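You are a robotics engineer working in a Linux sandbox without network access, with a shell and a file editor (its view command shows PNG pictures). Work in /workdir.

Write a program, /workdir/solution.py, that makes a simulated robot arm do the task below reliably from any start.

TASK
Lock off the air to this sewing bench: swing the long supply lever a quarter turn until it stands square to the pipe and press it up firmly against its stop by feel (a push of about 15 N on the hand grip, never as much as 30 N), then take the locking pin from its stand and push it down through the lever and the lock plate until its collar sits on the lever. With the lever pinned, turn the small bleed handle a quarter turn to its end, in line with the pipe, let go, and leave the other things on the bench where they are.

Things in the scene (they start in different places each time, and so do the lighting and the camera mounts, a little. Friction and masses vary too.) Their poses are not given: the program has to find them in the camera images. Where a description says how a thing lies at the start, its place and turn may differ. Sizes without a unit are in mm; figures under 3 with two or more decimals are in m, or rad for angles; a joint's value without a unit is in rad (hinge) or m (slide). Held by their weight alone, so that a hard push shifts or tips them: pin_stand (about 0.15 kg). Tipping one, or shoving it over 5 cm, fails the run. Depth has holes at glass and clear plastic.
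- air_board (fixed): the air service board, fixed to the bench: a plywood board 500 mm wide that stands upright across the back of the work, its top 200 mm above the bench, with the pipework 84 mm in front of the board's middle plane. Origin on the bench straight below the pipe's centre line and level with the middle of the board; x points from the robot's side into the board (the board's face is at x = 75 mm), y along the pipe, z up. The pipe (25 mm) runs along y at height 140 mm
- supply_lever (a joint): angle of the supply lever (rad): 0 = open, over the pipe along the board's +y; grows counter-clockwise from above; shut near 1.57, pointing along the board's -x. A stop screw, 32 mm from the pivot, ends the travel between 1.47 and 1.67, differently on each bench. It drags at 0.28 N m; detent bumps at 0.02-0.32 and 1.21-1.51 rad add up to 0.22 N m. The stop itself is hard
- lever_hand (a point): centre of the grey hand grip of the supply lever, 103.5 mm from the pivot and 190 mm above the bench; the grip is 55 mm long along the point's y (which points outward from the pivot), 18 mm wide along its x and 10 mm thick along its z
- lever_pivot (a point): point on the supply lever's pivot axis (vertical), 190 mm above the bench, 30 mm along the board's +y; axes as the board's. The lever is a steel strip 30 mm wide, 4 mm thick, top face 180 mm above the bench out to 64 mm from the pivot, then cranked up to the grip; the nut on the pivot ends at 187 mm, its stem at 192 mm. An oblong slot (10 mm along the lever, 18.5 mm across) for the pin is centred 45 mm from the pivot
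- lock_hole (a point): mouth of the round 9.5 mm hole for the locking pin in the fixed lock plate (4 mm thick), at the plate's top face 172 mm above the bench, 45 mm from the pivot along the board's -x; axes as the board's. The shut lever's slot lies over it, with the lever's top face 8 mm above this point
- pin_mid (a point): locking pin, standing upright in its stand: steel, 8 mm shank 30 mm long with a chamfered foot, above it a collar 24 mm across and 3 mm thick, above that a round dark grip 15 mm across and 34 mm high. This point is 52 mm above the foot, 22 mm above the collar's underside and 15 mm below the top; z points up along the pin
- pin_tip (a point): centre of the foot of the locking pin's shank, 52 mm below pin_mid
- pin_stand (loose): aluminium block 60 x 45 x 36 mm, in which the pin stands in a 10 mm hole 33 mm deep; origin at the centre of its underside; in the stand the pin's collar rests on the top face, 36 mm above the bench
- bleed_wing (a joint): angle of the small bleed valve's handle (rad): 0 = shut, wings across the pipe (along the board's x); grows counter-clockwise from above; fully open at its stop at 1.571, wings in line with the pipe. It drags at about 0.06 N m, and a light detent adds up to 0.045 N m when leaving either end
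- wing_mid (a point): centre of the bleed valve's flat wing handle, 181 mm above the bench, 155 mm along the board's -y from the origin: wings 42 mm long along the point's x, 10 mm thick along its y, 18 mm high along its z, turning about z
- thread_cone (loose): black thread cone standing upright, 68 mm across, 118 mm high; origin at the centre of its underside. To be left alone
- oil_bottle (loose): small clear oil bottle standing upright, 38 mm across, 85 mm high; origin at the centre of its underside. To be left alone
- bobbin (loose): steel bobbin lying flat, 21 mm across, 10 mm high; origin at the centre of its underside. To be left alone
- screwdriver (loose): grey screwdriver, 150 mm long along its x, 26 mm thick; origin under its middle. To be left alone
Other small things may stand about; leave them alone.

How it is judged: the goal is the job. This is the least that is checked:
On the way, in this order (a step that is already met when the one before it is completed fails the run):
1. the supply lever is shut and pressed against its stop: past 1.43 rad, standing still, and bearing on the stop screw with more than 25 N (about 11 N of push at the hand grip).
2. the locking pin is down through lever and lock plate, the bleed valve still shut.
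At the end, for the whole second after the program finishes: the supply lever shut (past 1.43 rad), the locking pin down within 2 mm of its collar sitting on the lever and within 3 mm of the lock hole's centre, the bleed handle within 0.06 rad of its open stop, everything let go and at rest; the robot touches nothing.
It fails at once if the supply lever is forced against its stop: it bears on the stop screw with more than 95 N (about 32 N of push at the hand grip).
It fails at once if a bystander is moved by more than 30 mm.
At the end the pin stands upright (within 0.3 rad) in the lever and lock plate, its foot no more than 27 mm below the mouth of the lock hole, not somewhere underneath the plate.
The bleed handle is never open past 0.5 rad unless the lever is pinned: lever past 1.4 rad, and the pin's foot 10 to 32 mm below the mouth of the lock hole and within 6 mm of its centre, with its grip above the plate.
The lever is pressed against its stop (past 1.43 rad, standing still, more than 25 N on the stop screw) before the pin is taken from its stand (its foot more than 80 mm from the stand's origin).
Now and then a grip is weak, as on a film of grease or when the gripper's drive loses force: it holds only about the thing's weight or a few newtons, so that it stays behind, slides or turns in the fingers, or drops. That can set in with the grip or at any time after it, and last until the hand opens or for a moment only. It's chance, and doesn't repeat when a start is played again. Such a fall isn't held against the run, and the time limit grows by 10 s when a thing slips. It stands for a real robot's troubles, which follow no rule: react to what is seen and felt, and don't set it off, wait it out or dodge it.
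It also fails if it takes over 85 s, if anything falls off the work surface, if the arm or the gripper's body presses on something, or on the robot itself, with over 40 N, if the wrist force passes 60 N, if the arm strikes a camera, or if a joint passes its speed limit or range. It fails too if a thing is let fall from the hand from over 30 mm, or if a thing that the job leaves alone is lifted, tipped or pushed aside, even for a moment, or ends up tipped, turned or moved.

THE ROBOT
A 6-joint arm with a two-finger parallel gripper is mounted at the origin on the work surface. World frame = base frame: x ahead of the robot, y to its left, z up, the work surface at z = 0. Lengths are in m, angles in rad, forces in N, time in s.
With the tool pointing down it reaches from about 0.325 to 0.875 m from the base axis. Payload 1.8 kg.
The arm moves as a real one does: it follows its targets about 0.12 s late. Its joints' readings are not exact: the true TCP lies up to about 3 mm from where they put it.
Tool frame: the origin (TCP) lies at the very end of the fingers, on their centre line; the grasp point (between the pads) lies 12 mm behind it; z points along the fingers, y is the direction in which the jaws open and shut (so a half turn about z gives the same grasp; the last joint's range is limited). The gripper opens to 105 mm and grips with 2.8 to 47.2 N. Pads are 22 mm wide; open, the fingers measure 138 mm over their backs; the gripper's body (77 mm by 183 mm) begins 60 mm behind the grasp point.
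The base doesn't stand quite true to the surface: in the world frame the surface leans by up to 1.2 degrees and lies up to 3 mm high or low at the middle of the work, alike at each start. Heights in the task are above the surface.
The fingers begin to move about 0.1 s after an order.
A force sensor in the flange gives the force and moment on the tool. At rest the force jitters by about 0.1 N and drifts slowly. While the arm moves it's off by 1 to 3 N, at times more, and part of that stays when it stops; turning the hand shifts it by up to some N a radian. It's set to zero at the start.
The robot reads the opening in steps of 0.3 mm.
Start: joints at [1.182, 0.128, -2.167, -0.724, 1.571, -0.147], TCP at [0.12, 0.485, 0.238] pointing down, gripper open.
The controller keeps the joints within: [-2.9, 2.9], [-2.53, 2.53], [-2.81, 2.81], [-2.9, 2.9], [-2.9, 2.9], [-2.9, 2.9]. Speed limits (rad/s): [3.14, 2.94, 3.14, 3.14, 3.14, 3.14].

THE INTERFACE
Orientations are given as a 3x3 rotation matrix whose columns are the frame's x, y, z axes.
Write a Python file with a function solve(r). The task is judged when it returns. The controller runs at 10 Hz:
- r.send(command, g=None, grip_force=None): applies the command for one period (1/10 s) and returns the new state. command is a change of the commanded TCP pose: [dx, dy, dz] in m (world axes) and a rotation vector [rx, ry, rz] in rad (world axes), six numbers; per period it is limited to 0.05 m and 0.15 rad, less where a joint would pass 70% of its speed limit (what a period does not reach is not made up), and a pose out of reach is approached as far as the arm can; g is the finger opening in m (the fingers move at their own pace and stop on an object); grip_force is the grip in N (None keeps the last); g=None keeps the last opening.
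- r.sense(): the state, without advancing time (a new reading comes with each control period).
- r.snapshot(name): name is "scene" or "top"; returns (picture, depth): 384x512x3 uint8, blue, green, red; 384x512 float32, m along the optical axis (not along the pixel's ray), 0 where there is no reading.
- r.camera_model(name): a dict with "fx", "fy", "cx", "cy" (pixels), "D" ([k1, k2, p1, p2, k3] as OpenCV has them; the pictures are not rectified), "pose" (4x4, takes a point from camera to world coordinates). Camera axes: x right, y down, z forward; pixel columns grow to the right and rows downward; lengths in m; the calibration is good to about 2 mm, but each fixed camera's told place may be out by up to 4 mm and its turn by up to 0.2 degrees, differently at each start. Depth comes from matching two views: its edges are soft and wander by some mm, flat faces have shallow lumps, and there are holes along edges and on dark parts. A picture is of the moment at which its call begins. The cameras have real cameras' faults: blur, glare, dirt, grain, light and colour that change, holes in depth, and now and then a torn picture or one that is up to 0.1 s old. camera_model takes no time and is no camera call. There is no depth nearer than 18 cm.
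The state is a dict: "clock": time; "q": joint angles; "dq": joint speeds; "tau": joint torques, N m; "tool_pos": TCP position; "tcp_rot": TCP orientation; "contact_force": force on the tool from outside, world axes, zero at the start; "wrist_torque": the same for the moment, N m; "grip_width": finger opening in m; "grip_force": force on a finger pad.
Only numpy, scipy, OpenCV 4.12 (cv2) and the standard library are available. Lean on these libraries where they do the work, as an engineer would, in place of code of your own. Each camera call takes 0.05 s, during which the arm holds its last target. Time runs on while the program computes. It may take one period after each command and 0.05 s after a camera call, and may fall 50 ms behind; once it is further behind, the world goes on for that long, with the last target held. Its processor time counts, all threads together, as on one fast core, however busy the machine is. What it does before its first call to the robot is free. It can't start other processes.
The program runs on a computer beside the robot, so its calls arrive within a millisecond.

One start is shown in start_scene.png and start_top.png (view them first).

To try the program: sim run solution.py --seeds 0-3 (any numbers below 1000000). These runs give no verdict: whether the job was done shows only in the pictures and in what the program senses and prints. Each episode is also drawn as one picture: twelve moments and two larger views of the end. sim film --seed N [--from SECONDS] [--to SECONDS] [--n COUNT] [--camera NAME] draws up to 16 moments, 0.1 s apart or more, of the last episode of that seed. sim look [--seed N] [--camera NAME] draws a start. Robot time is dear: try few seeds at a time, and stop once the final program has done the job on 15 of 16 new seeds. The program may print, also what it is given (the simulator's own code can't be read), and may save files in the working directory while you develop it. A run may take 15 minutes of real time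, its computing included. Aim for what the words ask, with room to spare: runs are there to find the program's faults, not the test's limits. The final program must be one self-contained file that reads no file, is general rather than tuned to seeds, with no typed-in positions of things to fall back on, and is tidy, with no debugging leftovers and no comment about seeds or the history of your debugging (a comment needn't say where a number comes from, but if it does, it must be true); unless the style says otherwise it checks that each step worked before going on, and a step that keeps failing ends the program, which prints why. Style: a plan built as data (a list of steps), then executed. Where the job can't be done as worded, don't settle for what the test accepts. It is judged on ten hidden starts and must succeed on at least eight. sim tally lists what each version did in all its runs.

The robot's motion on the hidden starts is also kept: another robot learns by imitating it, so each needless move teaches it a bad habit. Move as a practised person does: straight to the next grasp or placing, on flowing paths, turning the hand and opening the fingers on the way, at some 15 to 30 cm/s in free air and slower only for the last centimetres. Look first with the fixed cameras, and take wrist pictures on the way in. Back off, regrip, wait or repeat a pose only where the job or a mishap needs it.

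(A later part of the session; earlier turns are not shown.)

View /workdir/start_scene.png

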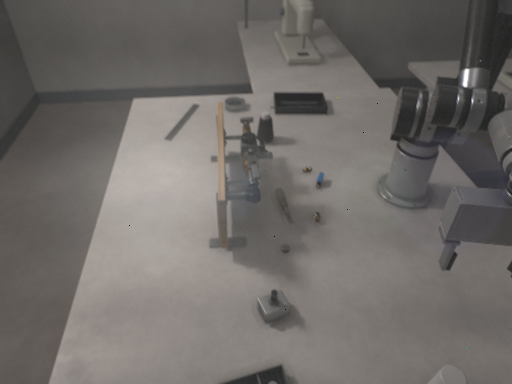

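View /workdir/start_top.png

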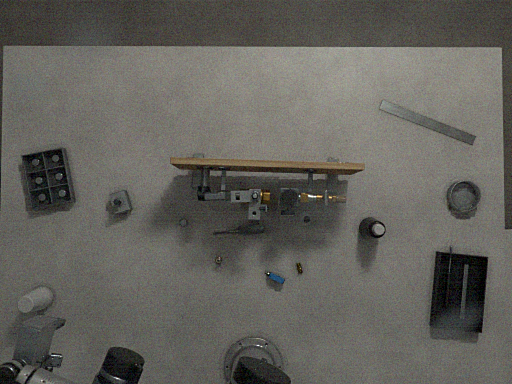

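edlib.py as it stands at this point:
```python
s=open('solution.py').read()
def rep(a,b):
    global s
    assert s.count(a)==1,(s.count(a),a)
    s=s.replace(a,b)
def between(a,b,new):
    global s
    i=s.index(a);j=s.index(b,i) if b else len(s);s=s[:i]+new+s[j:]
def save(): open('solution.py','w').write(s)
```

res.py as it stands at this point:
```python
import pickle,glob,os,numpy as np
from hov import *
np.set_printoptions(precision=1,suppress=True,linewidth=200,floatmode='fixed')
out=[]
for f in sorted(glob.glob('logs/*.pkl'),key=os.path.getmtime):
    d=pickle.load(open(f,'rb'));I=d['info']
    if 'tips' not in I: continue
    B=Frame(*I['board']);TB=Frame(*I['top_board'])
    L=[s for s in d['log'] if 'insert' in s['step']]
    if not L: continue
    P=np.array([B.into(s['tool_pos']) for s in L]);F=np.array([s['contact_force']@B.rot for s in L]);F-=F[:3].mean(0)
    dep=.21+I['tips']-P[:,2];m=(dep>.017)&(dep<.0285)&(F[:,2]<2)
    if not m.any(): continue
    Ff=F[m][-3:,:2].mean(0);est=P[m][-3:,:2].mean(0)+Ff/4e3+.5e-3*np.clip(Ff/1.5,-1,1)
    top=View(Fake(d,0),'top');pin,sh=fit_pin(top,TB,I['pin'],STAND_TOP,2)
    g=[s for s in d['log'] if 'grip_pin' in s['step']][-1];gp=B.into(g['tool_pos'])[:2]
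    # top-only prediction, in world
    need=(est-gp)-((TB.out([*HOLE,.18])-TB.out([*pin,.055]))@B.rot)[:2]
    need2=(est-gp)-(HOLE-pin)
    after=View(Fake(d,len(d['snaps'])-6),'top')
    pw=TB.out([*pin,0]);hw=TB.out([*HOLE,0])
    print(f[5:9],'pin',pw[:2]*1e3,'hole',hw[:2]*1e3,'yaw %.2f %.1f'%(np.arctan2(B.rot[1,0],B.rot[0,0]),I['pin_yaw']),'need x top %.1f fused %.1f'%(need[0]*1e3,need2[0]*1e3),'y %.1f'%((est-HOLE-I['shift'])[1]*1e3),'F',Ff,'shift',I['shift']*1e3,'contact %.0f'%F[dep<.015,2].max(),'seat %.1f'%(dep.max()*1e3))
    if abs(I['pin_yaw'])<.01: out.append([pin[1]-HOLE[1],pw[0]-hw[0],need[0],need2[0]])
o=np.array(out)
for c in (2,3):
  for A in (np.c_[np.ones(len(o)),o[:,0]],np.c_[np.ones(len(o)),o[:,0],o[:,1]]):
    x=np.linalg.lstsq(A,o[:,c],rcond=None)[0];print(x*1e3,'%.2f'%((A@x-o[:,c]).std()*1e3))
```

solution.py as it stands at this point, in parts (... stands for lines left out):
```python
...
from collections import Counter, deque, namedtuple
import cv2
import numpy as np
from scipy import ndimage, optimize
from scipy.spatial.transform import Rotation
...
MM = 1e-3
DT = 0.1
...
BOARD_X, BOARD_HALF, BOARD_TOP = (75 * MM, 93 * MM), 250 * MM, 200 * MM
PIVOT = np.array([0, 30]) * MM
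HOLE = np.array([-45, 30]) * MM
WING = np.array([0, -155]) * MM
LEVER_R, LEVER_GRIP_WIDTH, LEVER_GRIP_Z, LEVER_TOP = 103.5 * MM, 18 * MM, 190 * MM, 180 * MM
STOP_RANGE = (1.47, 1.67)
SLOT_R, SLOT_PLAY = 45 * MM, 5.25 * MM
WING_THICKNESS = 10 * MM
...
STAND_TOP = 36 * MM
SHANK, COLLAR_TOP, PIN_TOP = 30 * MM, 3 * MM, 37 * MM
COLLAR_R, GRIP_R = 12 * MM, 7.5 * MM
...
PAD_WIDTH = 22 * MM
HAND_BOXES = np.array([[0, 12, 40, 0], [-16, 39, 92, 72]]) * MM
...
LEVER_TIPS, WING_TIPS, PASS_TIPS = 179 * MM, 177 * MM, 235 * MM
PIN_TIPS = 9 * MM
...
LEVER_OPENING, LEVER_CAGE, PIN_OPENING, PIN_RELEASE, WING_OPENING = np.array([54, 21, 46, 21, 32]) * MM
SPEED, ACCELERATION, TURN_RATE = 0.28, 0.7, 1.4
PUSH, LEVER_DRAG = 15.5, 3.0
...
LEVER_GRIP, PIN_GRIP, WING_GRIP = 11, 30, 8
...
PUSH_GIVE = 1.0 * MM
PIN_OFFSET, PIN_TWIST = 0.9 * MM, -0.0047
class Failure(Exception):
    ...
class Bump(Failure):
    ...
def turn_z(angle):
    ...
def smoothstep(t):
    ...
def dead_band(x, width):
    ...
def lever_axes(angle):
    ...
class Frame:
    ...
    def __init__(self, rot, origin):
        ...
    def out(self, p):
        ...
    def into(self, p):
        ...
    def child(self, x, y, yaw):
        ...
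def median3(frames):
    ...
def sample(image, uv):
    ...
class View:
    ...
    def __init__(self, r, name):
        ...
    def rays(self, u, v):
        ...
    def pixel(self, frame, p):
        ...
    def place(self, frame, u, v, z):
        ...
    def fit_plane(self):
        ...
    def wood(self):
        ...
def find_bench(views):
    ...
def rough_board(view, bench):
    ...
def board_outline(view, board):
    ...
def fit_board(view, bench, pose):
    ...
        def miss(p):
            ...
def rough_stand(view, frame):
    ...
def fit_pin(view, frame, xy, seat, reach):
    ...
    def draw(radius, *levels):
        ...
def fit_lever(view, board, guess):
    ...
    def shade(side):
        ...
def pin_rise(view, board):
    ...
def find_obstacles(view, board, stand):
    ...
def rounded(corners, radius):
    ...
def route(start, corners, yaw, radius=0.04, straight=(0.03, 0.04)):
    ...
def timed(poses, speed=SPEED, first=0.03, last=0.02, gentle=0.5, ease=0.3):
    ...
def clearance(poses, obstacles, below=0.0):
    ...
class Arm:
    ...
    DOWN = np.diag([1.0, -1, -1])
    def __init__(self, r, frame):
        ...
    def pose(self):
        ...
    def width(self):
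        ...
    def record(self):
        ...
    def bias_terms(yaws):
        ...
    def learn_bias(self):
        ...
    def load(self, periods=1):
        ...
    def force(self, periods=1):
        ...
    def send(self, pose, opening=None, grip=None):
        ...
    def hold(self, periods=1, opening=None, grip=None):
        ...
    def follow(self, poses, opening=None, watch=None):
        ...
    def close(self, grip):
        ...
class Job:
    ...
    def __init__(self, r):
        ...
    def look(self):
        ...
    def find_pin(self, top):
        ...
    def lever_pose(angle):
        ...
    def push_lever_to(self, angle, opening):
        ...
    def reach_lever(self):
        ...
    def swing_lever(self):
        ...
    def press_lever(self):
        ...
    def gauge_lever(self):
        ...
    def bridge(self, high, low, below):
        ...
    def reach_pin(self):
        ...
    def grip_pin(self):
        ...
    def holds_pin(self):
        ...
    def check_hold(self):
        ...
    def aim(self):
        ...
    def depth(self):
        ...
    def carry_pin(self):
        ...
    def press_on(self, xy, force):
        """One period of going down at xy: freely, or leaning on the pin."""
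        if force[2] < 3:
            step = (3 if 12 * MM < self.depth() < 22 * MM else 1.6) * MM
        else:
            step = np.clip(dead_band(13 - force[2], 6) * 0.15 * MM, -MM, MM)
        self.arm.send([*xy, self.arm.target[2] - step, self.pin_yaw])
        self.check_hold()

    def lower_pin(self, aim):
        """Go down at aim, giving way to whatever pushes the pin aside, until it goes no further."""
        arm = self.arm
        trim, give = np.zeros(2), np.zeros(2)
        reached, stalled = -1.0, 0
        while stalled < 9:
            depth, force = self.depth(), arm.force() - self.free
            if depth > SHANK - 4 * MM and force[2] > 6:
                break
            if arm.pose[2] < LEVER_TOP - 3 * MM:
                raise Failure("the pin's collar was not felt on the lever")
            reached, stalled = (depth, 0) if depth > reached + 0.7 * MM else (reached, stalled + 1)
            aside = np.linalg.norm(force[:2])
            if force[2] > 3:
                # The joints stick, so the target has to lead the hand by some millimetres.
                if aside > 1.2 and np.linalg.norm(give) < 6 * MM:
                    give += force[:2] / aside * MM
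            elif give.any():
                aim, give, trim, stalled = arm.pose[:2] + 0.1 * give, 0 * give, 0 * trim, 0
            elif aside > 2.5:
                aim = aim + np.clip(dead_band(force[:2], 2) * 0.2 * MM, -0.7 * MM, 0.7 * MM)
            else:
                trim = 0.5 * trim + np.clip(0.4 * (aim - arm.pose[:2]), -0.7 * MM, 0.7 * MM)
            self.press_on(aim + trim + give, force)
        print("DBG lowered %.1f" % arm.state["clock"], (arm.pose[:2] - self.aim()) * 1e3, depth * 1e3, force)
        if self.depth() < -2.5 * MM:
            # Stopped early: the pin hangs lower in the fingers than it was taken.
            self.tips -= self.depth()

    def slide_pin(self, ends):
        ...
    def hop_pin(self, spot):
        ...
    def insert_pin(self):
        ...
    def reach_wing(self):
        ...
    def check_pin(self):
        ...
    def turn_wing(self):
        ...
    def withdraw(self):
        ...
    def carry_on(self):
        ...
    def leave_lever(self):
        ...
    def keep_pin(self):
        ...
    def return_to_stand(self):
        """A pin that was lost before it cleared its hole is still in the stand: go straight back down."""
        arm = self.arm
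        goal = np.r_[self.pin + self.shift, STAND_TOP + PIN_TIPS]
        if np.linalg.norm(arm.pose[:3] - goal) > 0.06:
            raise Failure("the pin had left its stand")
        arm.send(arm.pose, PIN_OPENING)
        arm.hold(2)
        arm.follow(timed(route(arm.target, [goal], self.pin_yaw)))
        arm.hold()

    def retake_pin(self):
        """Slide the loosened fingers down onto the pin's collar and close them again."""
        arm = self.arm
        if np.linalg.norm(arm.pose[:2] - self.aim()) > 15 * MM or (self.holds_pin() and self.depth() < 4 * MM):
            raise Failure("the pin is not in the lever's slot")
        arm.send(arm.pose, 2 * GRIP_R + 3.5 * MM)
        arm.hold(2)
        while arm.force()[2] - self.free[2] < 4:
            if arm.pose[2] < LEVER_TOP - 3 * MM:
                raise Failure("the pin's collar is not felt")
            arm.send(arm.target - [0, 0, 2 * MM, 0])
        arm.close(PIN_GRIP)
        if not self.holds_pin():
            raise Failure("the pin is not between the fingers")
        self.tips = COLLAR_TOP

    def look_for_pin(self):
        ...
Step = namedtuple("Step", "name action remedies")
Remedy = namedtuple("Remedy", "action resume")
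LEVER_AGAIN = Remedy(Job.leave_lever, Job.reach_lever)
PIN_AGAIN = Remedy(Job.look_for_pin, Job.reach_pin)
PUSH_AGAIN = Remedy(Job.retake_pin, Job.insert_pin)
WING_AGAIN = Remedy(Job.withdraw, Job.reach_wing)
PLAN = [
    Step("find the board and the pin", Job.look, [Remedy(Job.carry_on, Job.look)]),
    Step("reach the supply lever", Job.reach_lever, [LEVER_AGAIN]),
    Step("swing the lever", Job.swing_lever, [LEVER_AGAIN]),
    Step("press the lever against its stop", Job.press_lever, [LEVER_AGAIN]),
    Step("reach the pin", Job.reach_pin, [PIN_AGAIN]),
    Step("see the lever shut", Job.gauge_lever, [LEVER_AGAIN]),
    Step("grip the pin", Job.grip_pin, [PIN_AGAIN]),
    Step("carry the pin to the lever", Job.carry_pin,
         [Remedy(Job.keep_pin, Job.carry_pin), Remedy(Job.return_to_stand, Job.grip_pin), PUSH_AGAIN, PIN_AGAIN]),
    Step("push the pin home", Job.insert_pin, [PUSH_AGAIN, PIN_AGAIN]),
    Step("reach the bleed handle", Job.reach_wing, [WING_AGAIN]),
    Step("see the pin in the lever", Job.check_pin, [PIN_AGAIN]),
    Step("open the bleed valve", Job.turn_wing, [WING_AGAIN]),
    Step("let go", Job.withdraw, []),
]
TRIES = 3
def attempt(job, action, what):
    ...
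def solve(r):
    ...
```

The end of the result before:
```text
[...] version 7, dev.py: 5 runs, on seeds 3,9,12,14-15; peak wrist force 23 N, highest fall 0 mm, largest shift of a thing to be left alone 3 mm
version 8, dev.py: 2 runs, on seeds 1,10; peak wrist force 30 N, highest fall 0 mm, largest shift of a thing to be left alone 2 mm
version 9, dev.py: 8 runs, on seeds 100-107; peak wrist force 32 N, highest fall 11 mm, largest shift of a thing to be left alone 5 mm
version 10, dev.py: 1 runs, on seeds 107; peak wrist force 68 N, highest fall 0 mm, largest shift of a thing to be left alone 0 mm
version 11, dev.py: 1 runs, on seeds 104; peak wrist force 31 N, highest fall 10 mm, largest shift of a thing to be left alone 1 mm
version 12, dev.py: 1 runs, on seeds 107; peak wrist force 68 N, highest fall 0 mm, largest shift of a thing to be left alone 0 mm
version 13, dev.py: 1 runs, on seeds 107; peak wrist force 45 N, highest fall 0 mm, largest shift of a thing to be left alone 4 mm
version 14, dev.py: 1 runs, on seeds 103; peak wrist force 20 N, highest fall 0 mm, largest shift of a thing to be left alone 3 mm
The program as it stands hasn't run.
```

```bash
cd /workdir && sed -n 300,637p solution.py
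```

```text

def fit_lever(view, board, guess):
    """The lever's angle, from the two long edges of its hand grip; None if they are not seen."""
    angles = guess + np.arange(-0.11, 0.1101, 0.002)
    along, across = (a.T[:, None] for a in lever_axes(angles))
    line = PIVOT + (LEVER_R + np.linspace(-24, 24, 24)[:, None] * MM) * along

    def shade(side):
        xy = line + side * across
        uv = view.pixel(board, np.dstack([xy, np.full(xy.shape[:2], LEVER_GRIP_Z)]))
        return sample(view.grey, uv).reshape(len(angles), 4, -1).mean(2)

    half = LEVER_GRIP_WIDTH / 2
    left, right = (abs(shade(s * (half + 2 * MM)) - shade(s * (half - 2 * MM))) for s in (1, -1))
    score = ndimage.gaussian_filter1d(np.sqrt(left * right).mean(1), 2, mode="nearest")
    score *= 1 - 25 * (angles - guess) ** 2
    best = score.argmax()
    height = sample(view.height, view.pixel(board, np.c_[line[best], np.full(24, LEVER_GRIP_Z)])[None])
    hidden = np.mean(height > LEVER_GRIP_Z + 0.04) > 0.2
    return None if hidden or score[best] < 1.5 or best in (0, len(angles) - 1) else angles[best]


def pin_rise(view, board):
    """How far the surface at the lock hole stands above the lever: about 20 mm with the pin in, else below 0."""
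    u, v = np.round(view.pixel(board, [*HOLE, LEVER_TOP + PIN_TOP - 5 * MM])).astype(int)
    over_hole = view.height[v - 3:v + 4, u - 3:u + 4]
    u, v = np.round(view.pixel(board, [*PIVOT, LEVER_TOP])).astype(int)
    over_pivot = view.height[v - 4:v + 5, u - 4:u + 5]
    if min(np.isfinite(over_hole).mean(), np.isfinite(over_pivot).mean()) < 0.25:
        return None
    rise = np.nanpercentile(over_hole, 80) - np.nanmedian(over_pivot)
    return rise if abs(rise) < 0.06 else None


def find_obstacles(view, board, stand):
    """Top points of all that stands on the bench ahead of the robot, but for the pin's stand."""
    height = view.height[::2, ::2]
    keep = (height > 0.025) & (height < BOARD_TOP + 0.02) & (view.points[::2, ::2, 0] > 0.24)
    p = np.c_[board.into(view.points[::2, ::2][keep])[:, :2], height[keep]]
    return p[np.linalg.norm(p[:, :2] - stand, axis=1) > 0.055]


# ---------------------------------------------------------------- moving

def rounded(corners, radius):
    """Closely spaced points along a polyline whose corners are rounded off."""
    corners = np.asarray(corners, float)
    corners = corners[np.r_[True, np.linalg.norm(np.diff(corners, axis=0), axis=1) > 1e-5]]
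    lengths = np.linalg.norm(np.diff(corners, axis=0), axis=1)
    room = lengths / 2
    room[[0, -1]] = lengths[[0, -1]]
    t = np.linspace(0, 1, 20)[:, None]
    pieces = [corners[:1]]
    for i in range(1, len(corners) - 1):
        enter, leave = (corners[i] + (corners[j] - corners[i]) * min(radius, 0.99 * room[k]) / lengths[k]
                        for j, k in ((i - 1, i - 1), (i + 1, i)))
        pieces.append((1 - t) ** 2 * enter + 2 * t * (1 - t) * corners[i] + t ** 2 * leave)
    p = np.vstack(pieces + [corners[-1:]])
    s = np.r_[0, np.cumsum(np.linalg.norm(np.diff(p, axis=0), axis=1))]
    even = np.linspace(0, s[-1], max(int(s[-1] / (2 * MM)), 10))
    return np.stack([np.interp(even, s, c) for c in p.T], 1)


def route(start, corners, yaw, radius=0.04, straight=(0.03, 0.04)):
    """Poses from start past the corners; the hand turns on the way, but not on the straight ends."""
    p = rounded([start[:3], *corners], radius)
    s = np.r_[0, np.cumsum(np.linalg.norm(np.diff(p, axis=0), axis=1))]
    first, last = min(straight[0], s[-1] / 3), min(straight[1], s[-1] / 3)
    share = ndimage.gaussian_filter1d(np.clip((s - first) / (s[-1] - first - last), 0, 1), 4, mode="nearest")
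    share = (share - share[0]) / (share[-1] - share[0])
    return np.c_[p, start[3] + (yaw - start[3]) * share]


def timed(poses, speed=SPEED, first=0.03, last=0.02, gentle=0.5, ease=0.3):
    """One pose per control period, within the limits of speed, acceleration and turn rate."""
    steps = np.diff(poses, axis=0)
    ds = np.maximum(np.linalg.norm(steps[:, :3], axis=1), 1e-6)
    bend = np.r_[np.linalg.norm(np.diff(steps[:, :3] / ds[:, None], axis=0), axis=1), 0] / ds
    v = np.minimum(np.sqrt(ACCELERATION / (bend + 1e-6)), TURN_RATE * ds / (abs(steps[:, 3]) + 1e-9))
    s = np.cumsum(ds)
    v = np.minimum(np.minimum(v, speed), np.sqrt(last ** 2 + 2 * ease * (s[-1] - s)))
    v = np.minimum(v, np.sqrt(first ** 2 + 2 * gentle * s + 2 * ACCELERATION * np.maximum(s - SHANK, 0)))
    for order in (range(1, len(v)), range(len(v) - 2, -1, -1)):
        for i in order:
            v[i] = min(v[i], np.sqrt(v[i - order.step] ** 2 + 2 * ACCELERATION * ds[i]))
    t = np.r_[0, np.cumsum(ds / v)]
    ticks = np.linspace(0, t[-1], int(np.ceil(t[-1] / DT)) + 1)[1:]
    return np.stack([np.interp(ticks, t, c) for c in poses.T], 1)


def clearance(poses, obstacles, below=0.0):
    """Least distance from the hand, and what hangs below it, to the obstacles, taken as columns."""
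    near = obstacles[(abs(obstacles[:, :2] - poses[:, :2].mean(0)) < np.ptp(poses[:, :2], axis=0) + 0.13).all(1)]
    dx, dy = (near[None, :, i] - poses[:, i, None] for i in (0, 1))
    c, s = np.cos(poses[:, 3:4]), np.sin(poses[:, 3:4])
    x, y, z = c * dx + s * dy, c * dy - s * dx, poses[:, 2:3] - near[:, 2]
    least = 1.0
    for middle, half_x, half_y, height in HAND_BOXES:
        gaps = abs(x - middle) - half_x, abs(y) - half_y, z + (height or -below)
        least = min(least, np.sqrt(sum(np.maximum(g, 0) ** 2 for g in gaps).min(initial=1.0)))
    return least


class Arm:
    """The arm, commanded and read in the board's frame."""

    DOWN = np.diag([1.0, -1, -1])

    def __init__(self, r, frame):
        self.r, self.frame, self.state = r, frame, r.sense()
        self.sent = self.state["tool_pos"].copy(), self.state["tcp_rot"].copy()
        self.target = self.pose
        self.yaws, self.loads = [], []
        self.bias = np.zeros((4, 4))
        self.record()

    @property
    def pose(self):
        x = self.state["tcp_rot"][:, 0] @ self.frame.rot
        return np.r_[self.frame.into(self.state["tool_pos"]), np.arctan2(x[1], x[0])]

    @property
    def width(self):
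        return self.state["grip_width"]

    def record(self):
        self.yaws.append(self.pose[3])
        self.loads.append(np.r_[self.state["contact_force"] @ self.frame.rot,
                                self.state["wrist_torque"] @ self.frame.rot[:, 2]])

    @staticmethod
    def bias_terms(yaws):
        return np.c_[np.ones(len(yaws)), np.cos(yaws), np.sin(yaws), yaws]

    def learn_bias(self):
        """Fit the sensor's shift with the hand's heading to the readings so far, all taken in free air."""
        yaws, loads = np.unwrap(self.yaws), np.array(self.loads)
        turning = np.c_[np.ones(len(yaws)), np.exp(1j * yaws)]
        fixed, turned = np.linalg.lstsq(turning, loads[:, 0] + 1j * loads[:, 1], rcond=None)[0]
        self.bias[:3, :2] = [[c.real, c.imag] for c in (fixed, turned, 1j * turned)]
        self.bias[[3, 0], 2:] = np.polyfit(yaws, loads[:, 2:], 1)

    def load(self, periods=1):
        """Mean force, and moment about z, over the last periods."""
        return np.mean(self.loads[-periods:] - self.bias_terms(self.yaws[-periods:]) @ self.bias, axis=0)

    def force(self, periods=1):
        return self.load(periods)[:3]

    def send(self, pose, opening=None, grip=None):
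        self.target = np.array(pose, float)
        pos, rot = self.frame.out(self.target[:3]), self.frame.rot @ turn_z(self.target[3]) @ self.DOWN
        turn = Rotation.from_matrix(rot @ self.sent[1].T).as_rotvec()
        self.state = self.r.send(np.r_[pos - self.sent[0], turn], opening, grip)
        self.sent = pos, rot
        self.record()

    def hold(self, periods=1, opening=None, grip=None):
        for _ in range(periods):
            self.send(self.target, opening, grip)

    def follow(self, poses, opening=None, watch=None):
        """Move through free air; a sudden rise of force stops the arm."""
        recent = deque([self.force()], maxlen=4)
        for pose in poses:
            self.send(pose, opening)
            now, before = self.force(), recent[0]
            if np.linalg.norm(now - before) > 14 and np.linalg.norm(now) > np.linalg.norm(before) + 5:
                self.send(self.pose)
                raise Bump("the hand ran into something")
            recent.append(now)
            if watch:
                watch()

    def close(self, grip):
        """Shut the fingers and return the width at which they stop."""
        self.hold(2, 0.0, grip)
        for _ in range(12):
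            before = self.width
            if self.state["grip_force"] > 0.7 * grip:
                break
            self.hold()
            if before - self.width < 0.5 * MM:
                break
        return self.width


# ---------------------------------------------------------------- the job

class Job:
    """The steps of the job, their remedies, and what they have found out so far."""

    def __init__(self, r):
        self.r = r
        self.shift = np.zeros(2)    # where the arm finds things, less where the cameras put them
        self.lever_angle = 0.04
        self.wing_angle = 0.0
        self.free = np.zeros(3)     # the force reading with the pin in free air

    def look(self):
        top, side = View(self.r, "top"), View(self.r, "scene")
        bench = find_bench([top, side])
        from_top = fit_board(top, bench, rough_board(top, bench))
        try:
            from_side = fit_board(side, bench, from_top)
        except Failure:
            from_side = from_top
        self.board = bench.child(*(from_top + np.array([0.5, 0.3, 0.25]) * (from_side - from_top)))
        # What the top camera sees is measured from the board as that camera sees it.
        self.top_board = bench.child(*from_top)
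        self.find_pin(top)
        self.obstacles = find_obstacles(top, self.top_board, self.pin)
        self.arm = Arm(self.r, self.board)

    def find_pin(self, top):
        pin, share = fit_pin(top, self.top_board, rough_stand(top, self.top_board), STAND_TOP, 5)
        if share < 0.4:
            raise Failure("the pin is not seen in its stand")
        self.pin = pin + [PIN_OFFSET + PIN_TWIST * (pin[1] - HOLE[1]), 0]

    # ---- the supply lever

    @staticmethod
    def lever_pose(angle):
        return np.array([*(PIVOT + LEVER_R * lever_axes(angle)[0]), LEVER_TIPS, angle - np.pi / 2])

    def push_lever_to(self, angle, opening):
        """One period of pushing the lever with the trailing finger, which also tells its angle."""
        arm = self.arm
        arm.send(self.lever_pose(angle), opening, LEVER_GRIP)
        self.pad_angle = arm.pose[3] + np.pi / 2
        across = lever_axes(self.pad_angle)[1]
        self.pad = arm.pose[:2] - arm.width / 2 * across
        grip = self.pad + (LEVER_GRIP_WIDTH / 2 - PUSH_GIVE) * across - PIVOT
        self.lever_angle = max(np.arctan2(-grip[0], grip[1]), 0.04)

    def reach_lever(self):
        arm, goal = self.arm, self.lever_pose(self.lever_angle)
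        path = route(arm.target, [[*goal[:2], PASS_TIPS + 0.01], goal[:3]], goal[3], straight=(0, 0.05))
        arm.follow(timed(path, last=0.04), opening=LEVER_OPENING)
        arm.hold()
        if not arm.bias.any():
            arm.learn_bias()
        if np.linalg.norm((arm.pose - goal)[:3]) > 9 * MM:
            raise Failure("the hand did not get down to the lever")

    def swing_lever(self):
        """Carry the lever round between loosely closed jaws, to just short of the earliest stop."""
        arm, start, end = self.arm, self.lever_angle, STOP_RANGE[0] - 0.09
        if start > end - 0.02:
            return
        arc = np.array([self.lever_pose(a) for a in np.linspace(start, end, 80)])
        for angle in timed(arc, speed=0.13, ease=0.2)[:, 3] + np.pi / 2:
            self.push_lever_to(angle, LEVER_OPENING + (LEVER_CAGE - LEVER_OPENING) * smoothstep((angle - start) / 0.3))
            if np.linalg.norm(arm.force()[:2]) > 20 or (angle > start + 0.9 and arm.width > LEVER_CAGE + 8 * MM):
                raise Failure("the lever does not follow the hand")

    def press_lever(self):
        """Creep on until the push has risen to PUSH, hold it, let go, and check it against the free hand."""
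        arm = self.arm
        # Coming from the swing, the first readings hold the lever's drag; after a fresh start they do not.
        drag, opening = LEVER_DRAG, LEVER_CAGE
        if arm.width > LEVER_CAGE + 3 * MM:
            drag, opening = 0, LEVER_CAGE + 5 * MM
            arm.hold(4, opening, LEVER_GRIP)
        angle, free, held = arm.target[3] + np.pi / 2, [], 0
        deadline = arm.state["clock"] + 7
        while held < 4:
            against = -arm.force()[:2] @ lever_axes(angle)[1]
            if not free or against < np.median(free[-8:]) + 2.5:
                free.append(against)
            push = against - np.median(free[-8:]) + drag
            held = held + 1 if abs(push - PUSH) < 2 else 0
            if angle > STOP_RANGE[1] + 0.2 or arm.state["clock"] > deadline:
                raise Failure("the lever's stop was not felt")
            if arm.width > opening + 8 * MM:
                raise Failure("the fingers give way")
            angle += np.clip(dead_band(PUSH - push, 0.5) * 0.1 * MM, -2 * MM, 1.2 * MM) / LEVER_R
            self.push_lever_to(angle, opening)
        pressed = arm.force(2)
        arm.hold(2, PIN_OPENING)
        push = (arm.force() - pressed)[:2] @ lever_axes(angle)[1]
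        print(f"Lever pressed with {push:.1f} N at about {self.lever_angle:.2f} rad.")
        if push < 12 or self.lever_angle < STOP_RANGE[0] - 0.11:
            raise Failure("that is too light, or short of the stop")
        along, across = lever_axes(self.lever_angle)
        strip = [[*(PIVOT + r * along + s * across), LEVER_GRIP_Z + 5 * MM]
                 for r in np.arange(60, 135, 8) * MM for s in (-12 * MM, 12 * MM)]
        self.obstacles = np.vstack([self.obstacles, strip])

    def gauge_lever(self):
        """Compare where the shut lever is seen with where it was felt."""
        angle = fit_lever(View(self.r, "top"), self.top_board, self.lever_angle)
        print("DBG lever seen", angle, self.lever_angle)
        if angle is None:
            return
        self.lever_angle = angle
        if angle < STOP_RANGE[0] - 0.035:
            raise Failure("the lever is not shut")
        across = lever_axes(angle)[1]
        corner = PAD_WIDTH / 2 * abs(angle - self.pad_angle)
        self.shift = across * ((self.pad - PIVOT) @ across + corner + LEVER_GRIP_WIDTH / 2 - PUSH_GIVE)

    # ---- the pin

    def bridge(self, high, low, below):
        """Corners of the lowest clear way from a point over the valves to one over the bench."""
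        for z in np.linspace(low[2], high[2], 4):
            for share in (0.0, 0.3, 0.55):
                corners = [high, high + share * np.r_[(low - high)[:2], 0], np.r_[low[:2], z]]
                way = rounded(corners, 0.04)[::5]
                if clearance(np.c_[way, np.full(len(way), self.pin_yaw)], self.obstacles, below) > 25 * MM:
                    return corners
        return [high, np.r_[low[:2], high[2]]]

    def reach_pin(self):
        arm = self.arm
        goal = np.r_[self.pin + self.shift, STAND_TOP + PIN_TIPS]
        headings = sorted(np.arange(-12, 13) / 10, key=abs)
        gaps = [min(clearance(np.array([[*goal, yaw]]), self.obstacles), 12 * MM) for yaw in headings]
        self.pin_yaw = headings[np.argmax(gaps)]
        corners = self.bridge(np.r_[arm.target[:2], PASS_TIPS], goal + [0, 0, 0.075], 0)
        arm.follow(timed(route(arm.target, [*corners, goal], self.pin_yaw)), opening=PIN_OPENING)

    def grip_pin(self):
        arm = self.arm
        along, across = turn_z(self.pin_yaw)[:2, :2].T
        off = (self.pin + self.shift - arm.target[:2]) @ across
        if abs(off) > 2 * MM:
            arm.send(arm.target + np.r_[across * off, 0, 0])
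        arm.close(PIN_GRIP)
        if not self.holds_pin():
            raise Failure("the fingers did not close on the pin's grip")
        self.in_hand = along * ((self.pin + self.shift - arm.pose[:2]) @ along)
        self.tips = arm.pose[2] - STAND_TOP
        self.weakest = PIN_GRIP

    def holds_pin(self):
```

```bash
cd /workdir && cat > e9.py <<'EOF'
from edlib import *
import edlib
rep('''            step = (3 if 12 * MM < self.depth() < 22 * MM else 1.6) * MM
        else:
            step = np.clip(dead_band(13 - force[2], 6) * 0.15 * MM, -MM, MM)
''','''            # The foot is then through the plate and the collar still clear, unless the pin has slid.
            clear = 12 * MM < self.depth() < 22 * MM and self.weakest > 0.7 * PIN_GRIP
            step = (2.4 if clear else 1.6) * MM
        else:
            step = np.clip(dead_band(13 - force[2], 6) * 0.15 * MM, -2.5 * MM, MM)
''')
rep('''                if aside > 1.2 and np.linalg.norm(give) < 6 * MM:''','''                if aside > 1.2 and force[2] < 28 and np.linalg.norm(give) < 6 * MM:''')
rep('''            arm.send(arm.target - [0, 0, 2 * MM, 0])
        arm.close(PIN_GRIP)''','''            arm.send(arm.target - [0, 0, 1.4 * MM, 0])
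        arm.send([*arm.target[:2], arm.pose[2], self.pin_yaw])
        arm.close(PIN_GRIP)''')
rep('''goal) > 0.06:
            raise Failure("the pin had left its stand")''','''goal) > 0.08:
            raise Failure("the pin had left its stand")''')
save()
EOF
python3 e9.py; python3 - <<'EOF'
import pickle,glob,os
fs=sorted(glob.glob('logs/*.pkl'),key=os.path.getmtime)
for f in fs:
    d=pickle.load(open(f,'rb')); print(f,d['cams']['top']['D'],d['cams']['scene']['D'],round(d['log'][-1]['clock'],1) if d['log'] else None)
EOF
sim --help; sim tally --help; cat res.py | head -50
```

```text
logs/7cdd.pkl [0. 0. 0. 0. 0.] [0. 0. 0. 0. 0.] 20.4
logs/f292.pkl [0. 0. 0. 0. 0.] [0. 0. 0. 0. 0.] 20.6
logs/e84f.pkl [0. 0. 0. 0. 0.] [0. 0. 0. 0. 0.] 15.9
logs/6841.pkl [0. 0. 0. 0. 0.] [0. 0. 0. 0. 0.] 21.4
logs/6fa5.pkl [0. 0. 0. 0. 0.] [0. 0. 0. 0. 0.] 22.5
logs/bc8d.pkl [0. 0. 0. 0. 0.] [0. 0. 0. 0. 0.] 24.1
logs/db3d.pkl [0. 0. 0. 0. 0.] [0. 0. 0. 0. 0.] 21.7
logs/6aed.pkl [0. 0. 0. 0. 0.] [0. 0. 0. 0. 0.] 21.0
logs/74ef.pkl [0. 0. 0. 0. 0.] [0. 0. 0. 0. 0.] 19.4
logs/0d1b.pkl [0. 0. 0. 0. 0.] [0. 0. 0. 0. 0.] 19.9
logs/e063.pkl [0. 0. 0. 0. 0.] [0. 0. 0. 0. 0.] 20.1
logs/138a.pkl [0. 0. 0. 0. 0.] [0. 0. 0. 0. 0.] 26.6
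logs/07e7.pkl [0. 0. 0. 0. 0.] [0. 0. 0. 0. 0.] 21.6
logs/0b4b.pkl [0. 0. 0. 0. 0.] [0. 0. 0. 0. 0.] 54.1
logs/e949.pkl [0. 0. 0. 0. 0.] [0. 0. 0. 0. 0.] 62.1
logs/e76e.pkl [0. 0. 0. 0. 0.] [0. 0. 0. 0. 0.] 20.6
logs/c19d.pkl [0. 0. 0. 0. 0.] [0. 0. 0. 0. 0.] 21.8
logs/6e17.pkl [0. 0. 0. 0. 0.] [0. 0. 0. 0. 0.] 23.1
logs/839b.pkl [0. 0. 0. 0. 0.] [0. 0. 0. 0. 0.] 22.0
logs/7af7.pkl [0. 0. 0. 0. 0.] [0. 0. 0. 0. 0.] 21.6
logs/41a1.pkl [0. 0. 0. 0. 0.] [0. 0. 0. 0. 0.] 22.6
logs/b839.pkl [0. 0. 0. 0. 0.] [0. 0. 0. 0. 0.] 44.3
logs/0eea.pkl [0. 0. 0. 0. 0.] [0. 0. 0. 0. 0.] 27.3
usage: sim [-h] {run,look,film,tally} ...

positional arguments:
  {run,look,film,tally}

options:
  -h, --help            show this help message and exit
usage: sim tally [-h] [program]

positional arguments:
  program

options:
  -h, --help  show this help message and exit
import pickle,glob,os,numpy as np
from hov import *
np.set_printoptions(precision=1,suppress=True,linewidth=200,floatmode='fixed')
out=[]
for f in sorted(glob.glob('logs/*.pkl'),key=os.path.getmtime):
    d=pickle.load(open(f,'rb'));I=d['info']
    if 'tips' not in I: continue
    B=Frame(*I['board']);TB=Frame(*I['top_board'])
    L=[s for s in d['log'] if 'insert' in s['step']]
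    if not L: continue
    P=np.array([B.into(s['tool_pos']) for s in L]);F=np.array([s['contact_force']@B.rot for s in L]);F-=F[:3].mean(0)
    dep=.21+I['tips']-P[:,2];m=(dep>.017)&(dep<.0285)&(F[:,2]<2)
    if not m.any(): continue
    Ff=F[m][-3:,:2].mean(0);est=P[m][-3:,:2].mean(0)+Ff/4e3+.5e-3*np.clip(Ff/1.5,-1,1)
    top=View(Fake(d,0),'top');pin,sh=fit_pin(top,TB,I['pin'],STAND_TOP,2)
    g=[s for s in d['log'] if 'grip_pin' in s['step']][-1];gp=B.into(g['tool_pos'])[:2]
    # top-only prediction, in world
    need=(est-gp)-((TB.out([*HOLE,.18])-TB.out([*pin,.055]))@B.rot)[:2]
    need2=(est-gp)-(HOLE-pin)
    after=View(Fake(d,len(d['snaps'])-6),'top')
    pw=TB.out([*pin,0]);hw=TB.out([*HOLE,0])
    print(f[5:9],'pin',pw[:2]*1e3,'hole',hw[:2]*1e3,'yaw %.2f %.1f'%(np.arctan2(B.rot[1,0],B.rot[0,0]),I['pin_yaw']),'need x top %.1f fused %.1f'%(need[0]*1e3,need2[0]*1e3),'y %.1f'%((est-HOLE-I['shift'])[1]*1e3),'F',Ff,'shift',I['shift']*1e3,'contact %.0f'%F[dep<.015,2].max(),'seat %.1f'%(dep.max()*1e3))
    if abs(I['pin_yaw'])<.01: out.append([pin[1]-HOLE[1],pw[0]-hw[0],need[0],need2[0]])
o=np.array(out)
for c in (2,3):
  for A in (np.c_[np.ones(len(o)),o[:,0]],np.c_[np.ones(len(o)),o[:,0],o[:,1]]):
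    x=np.linalg.lstsq(A,o[:,c],rcond=None)[0];print(x*1e3,'%.2f'%((A@x-o[:,c]).std()*1e3))
```

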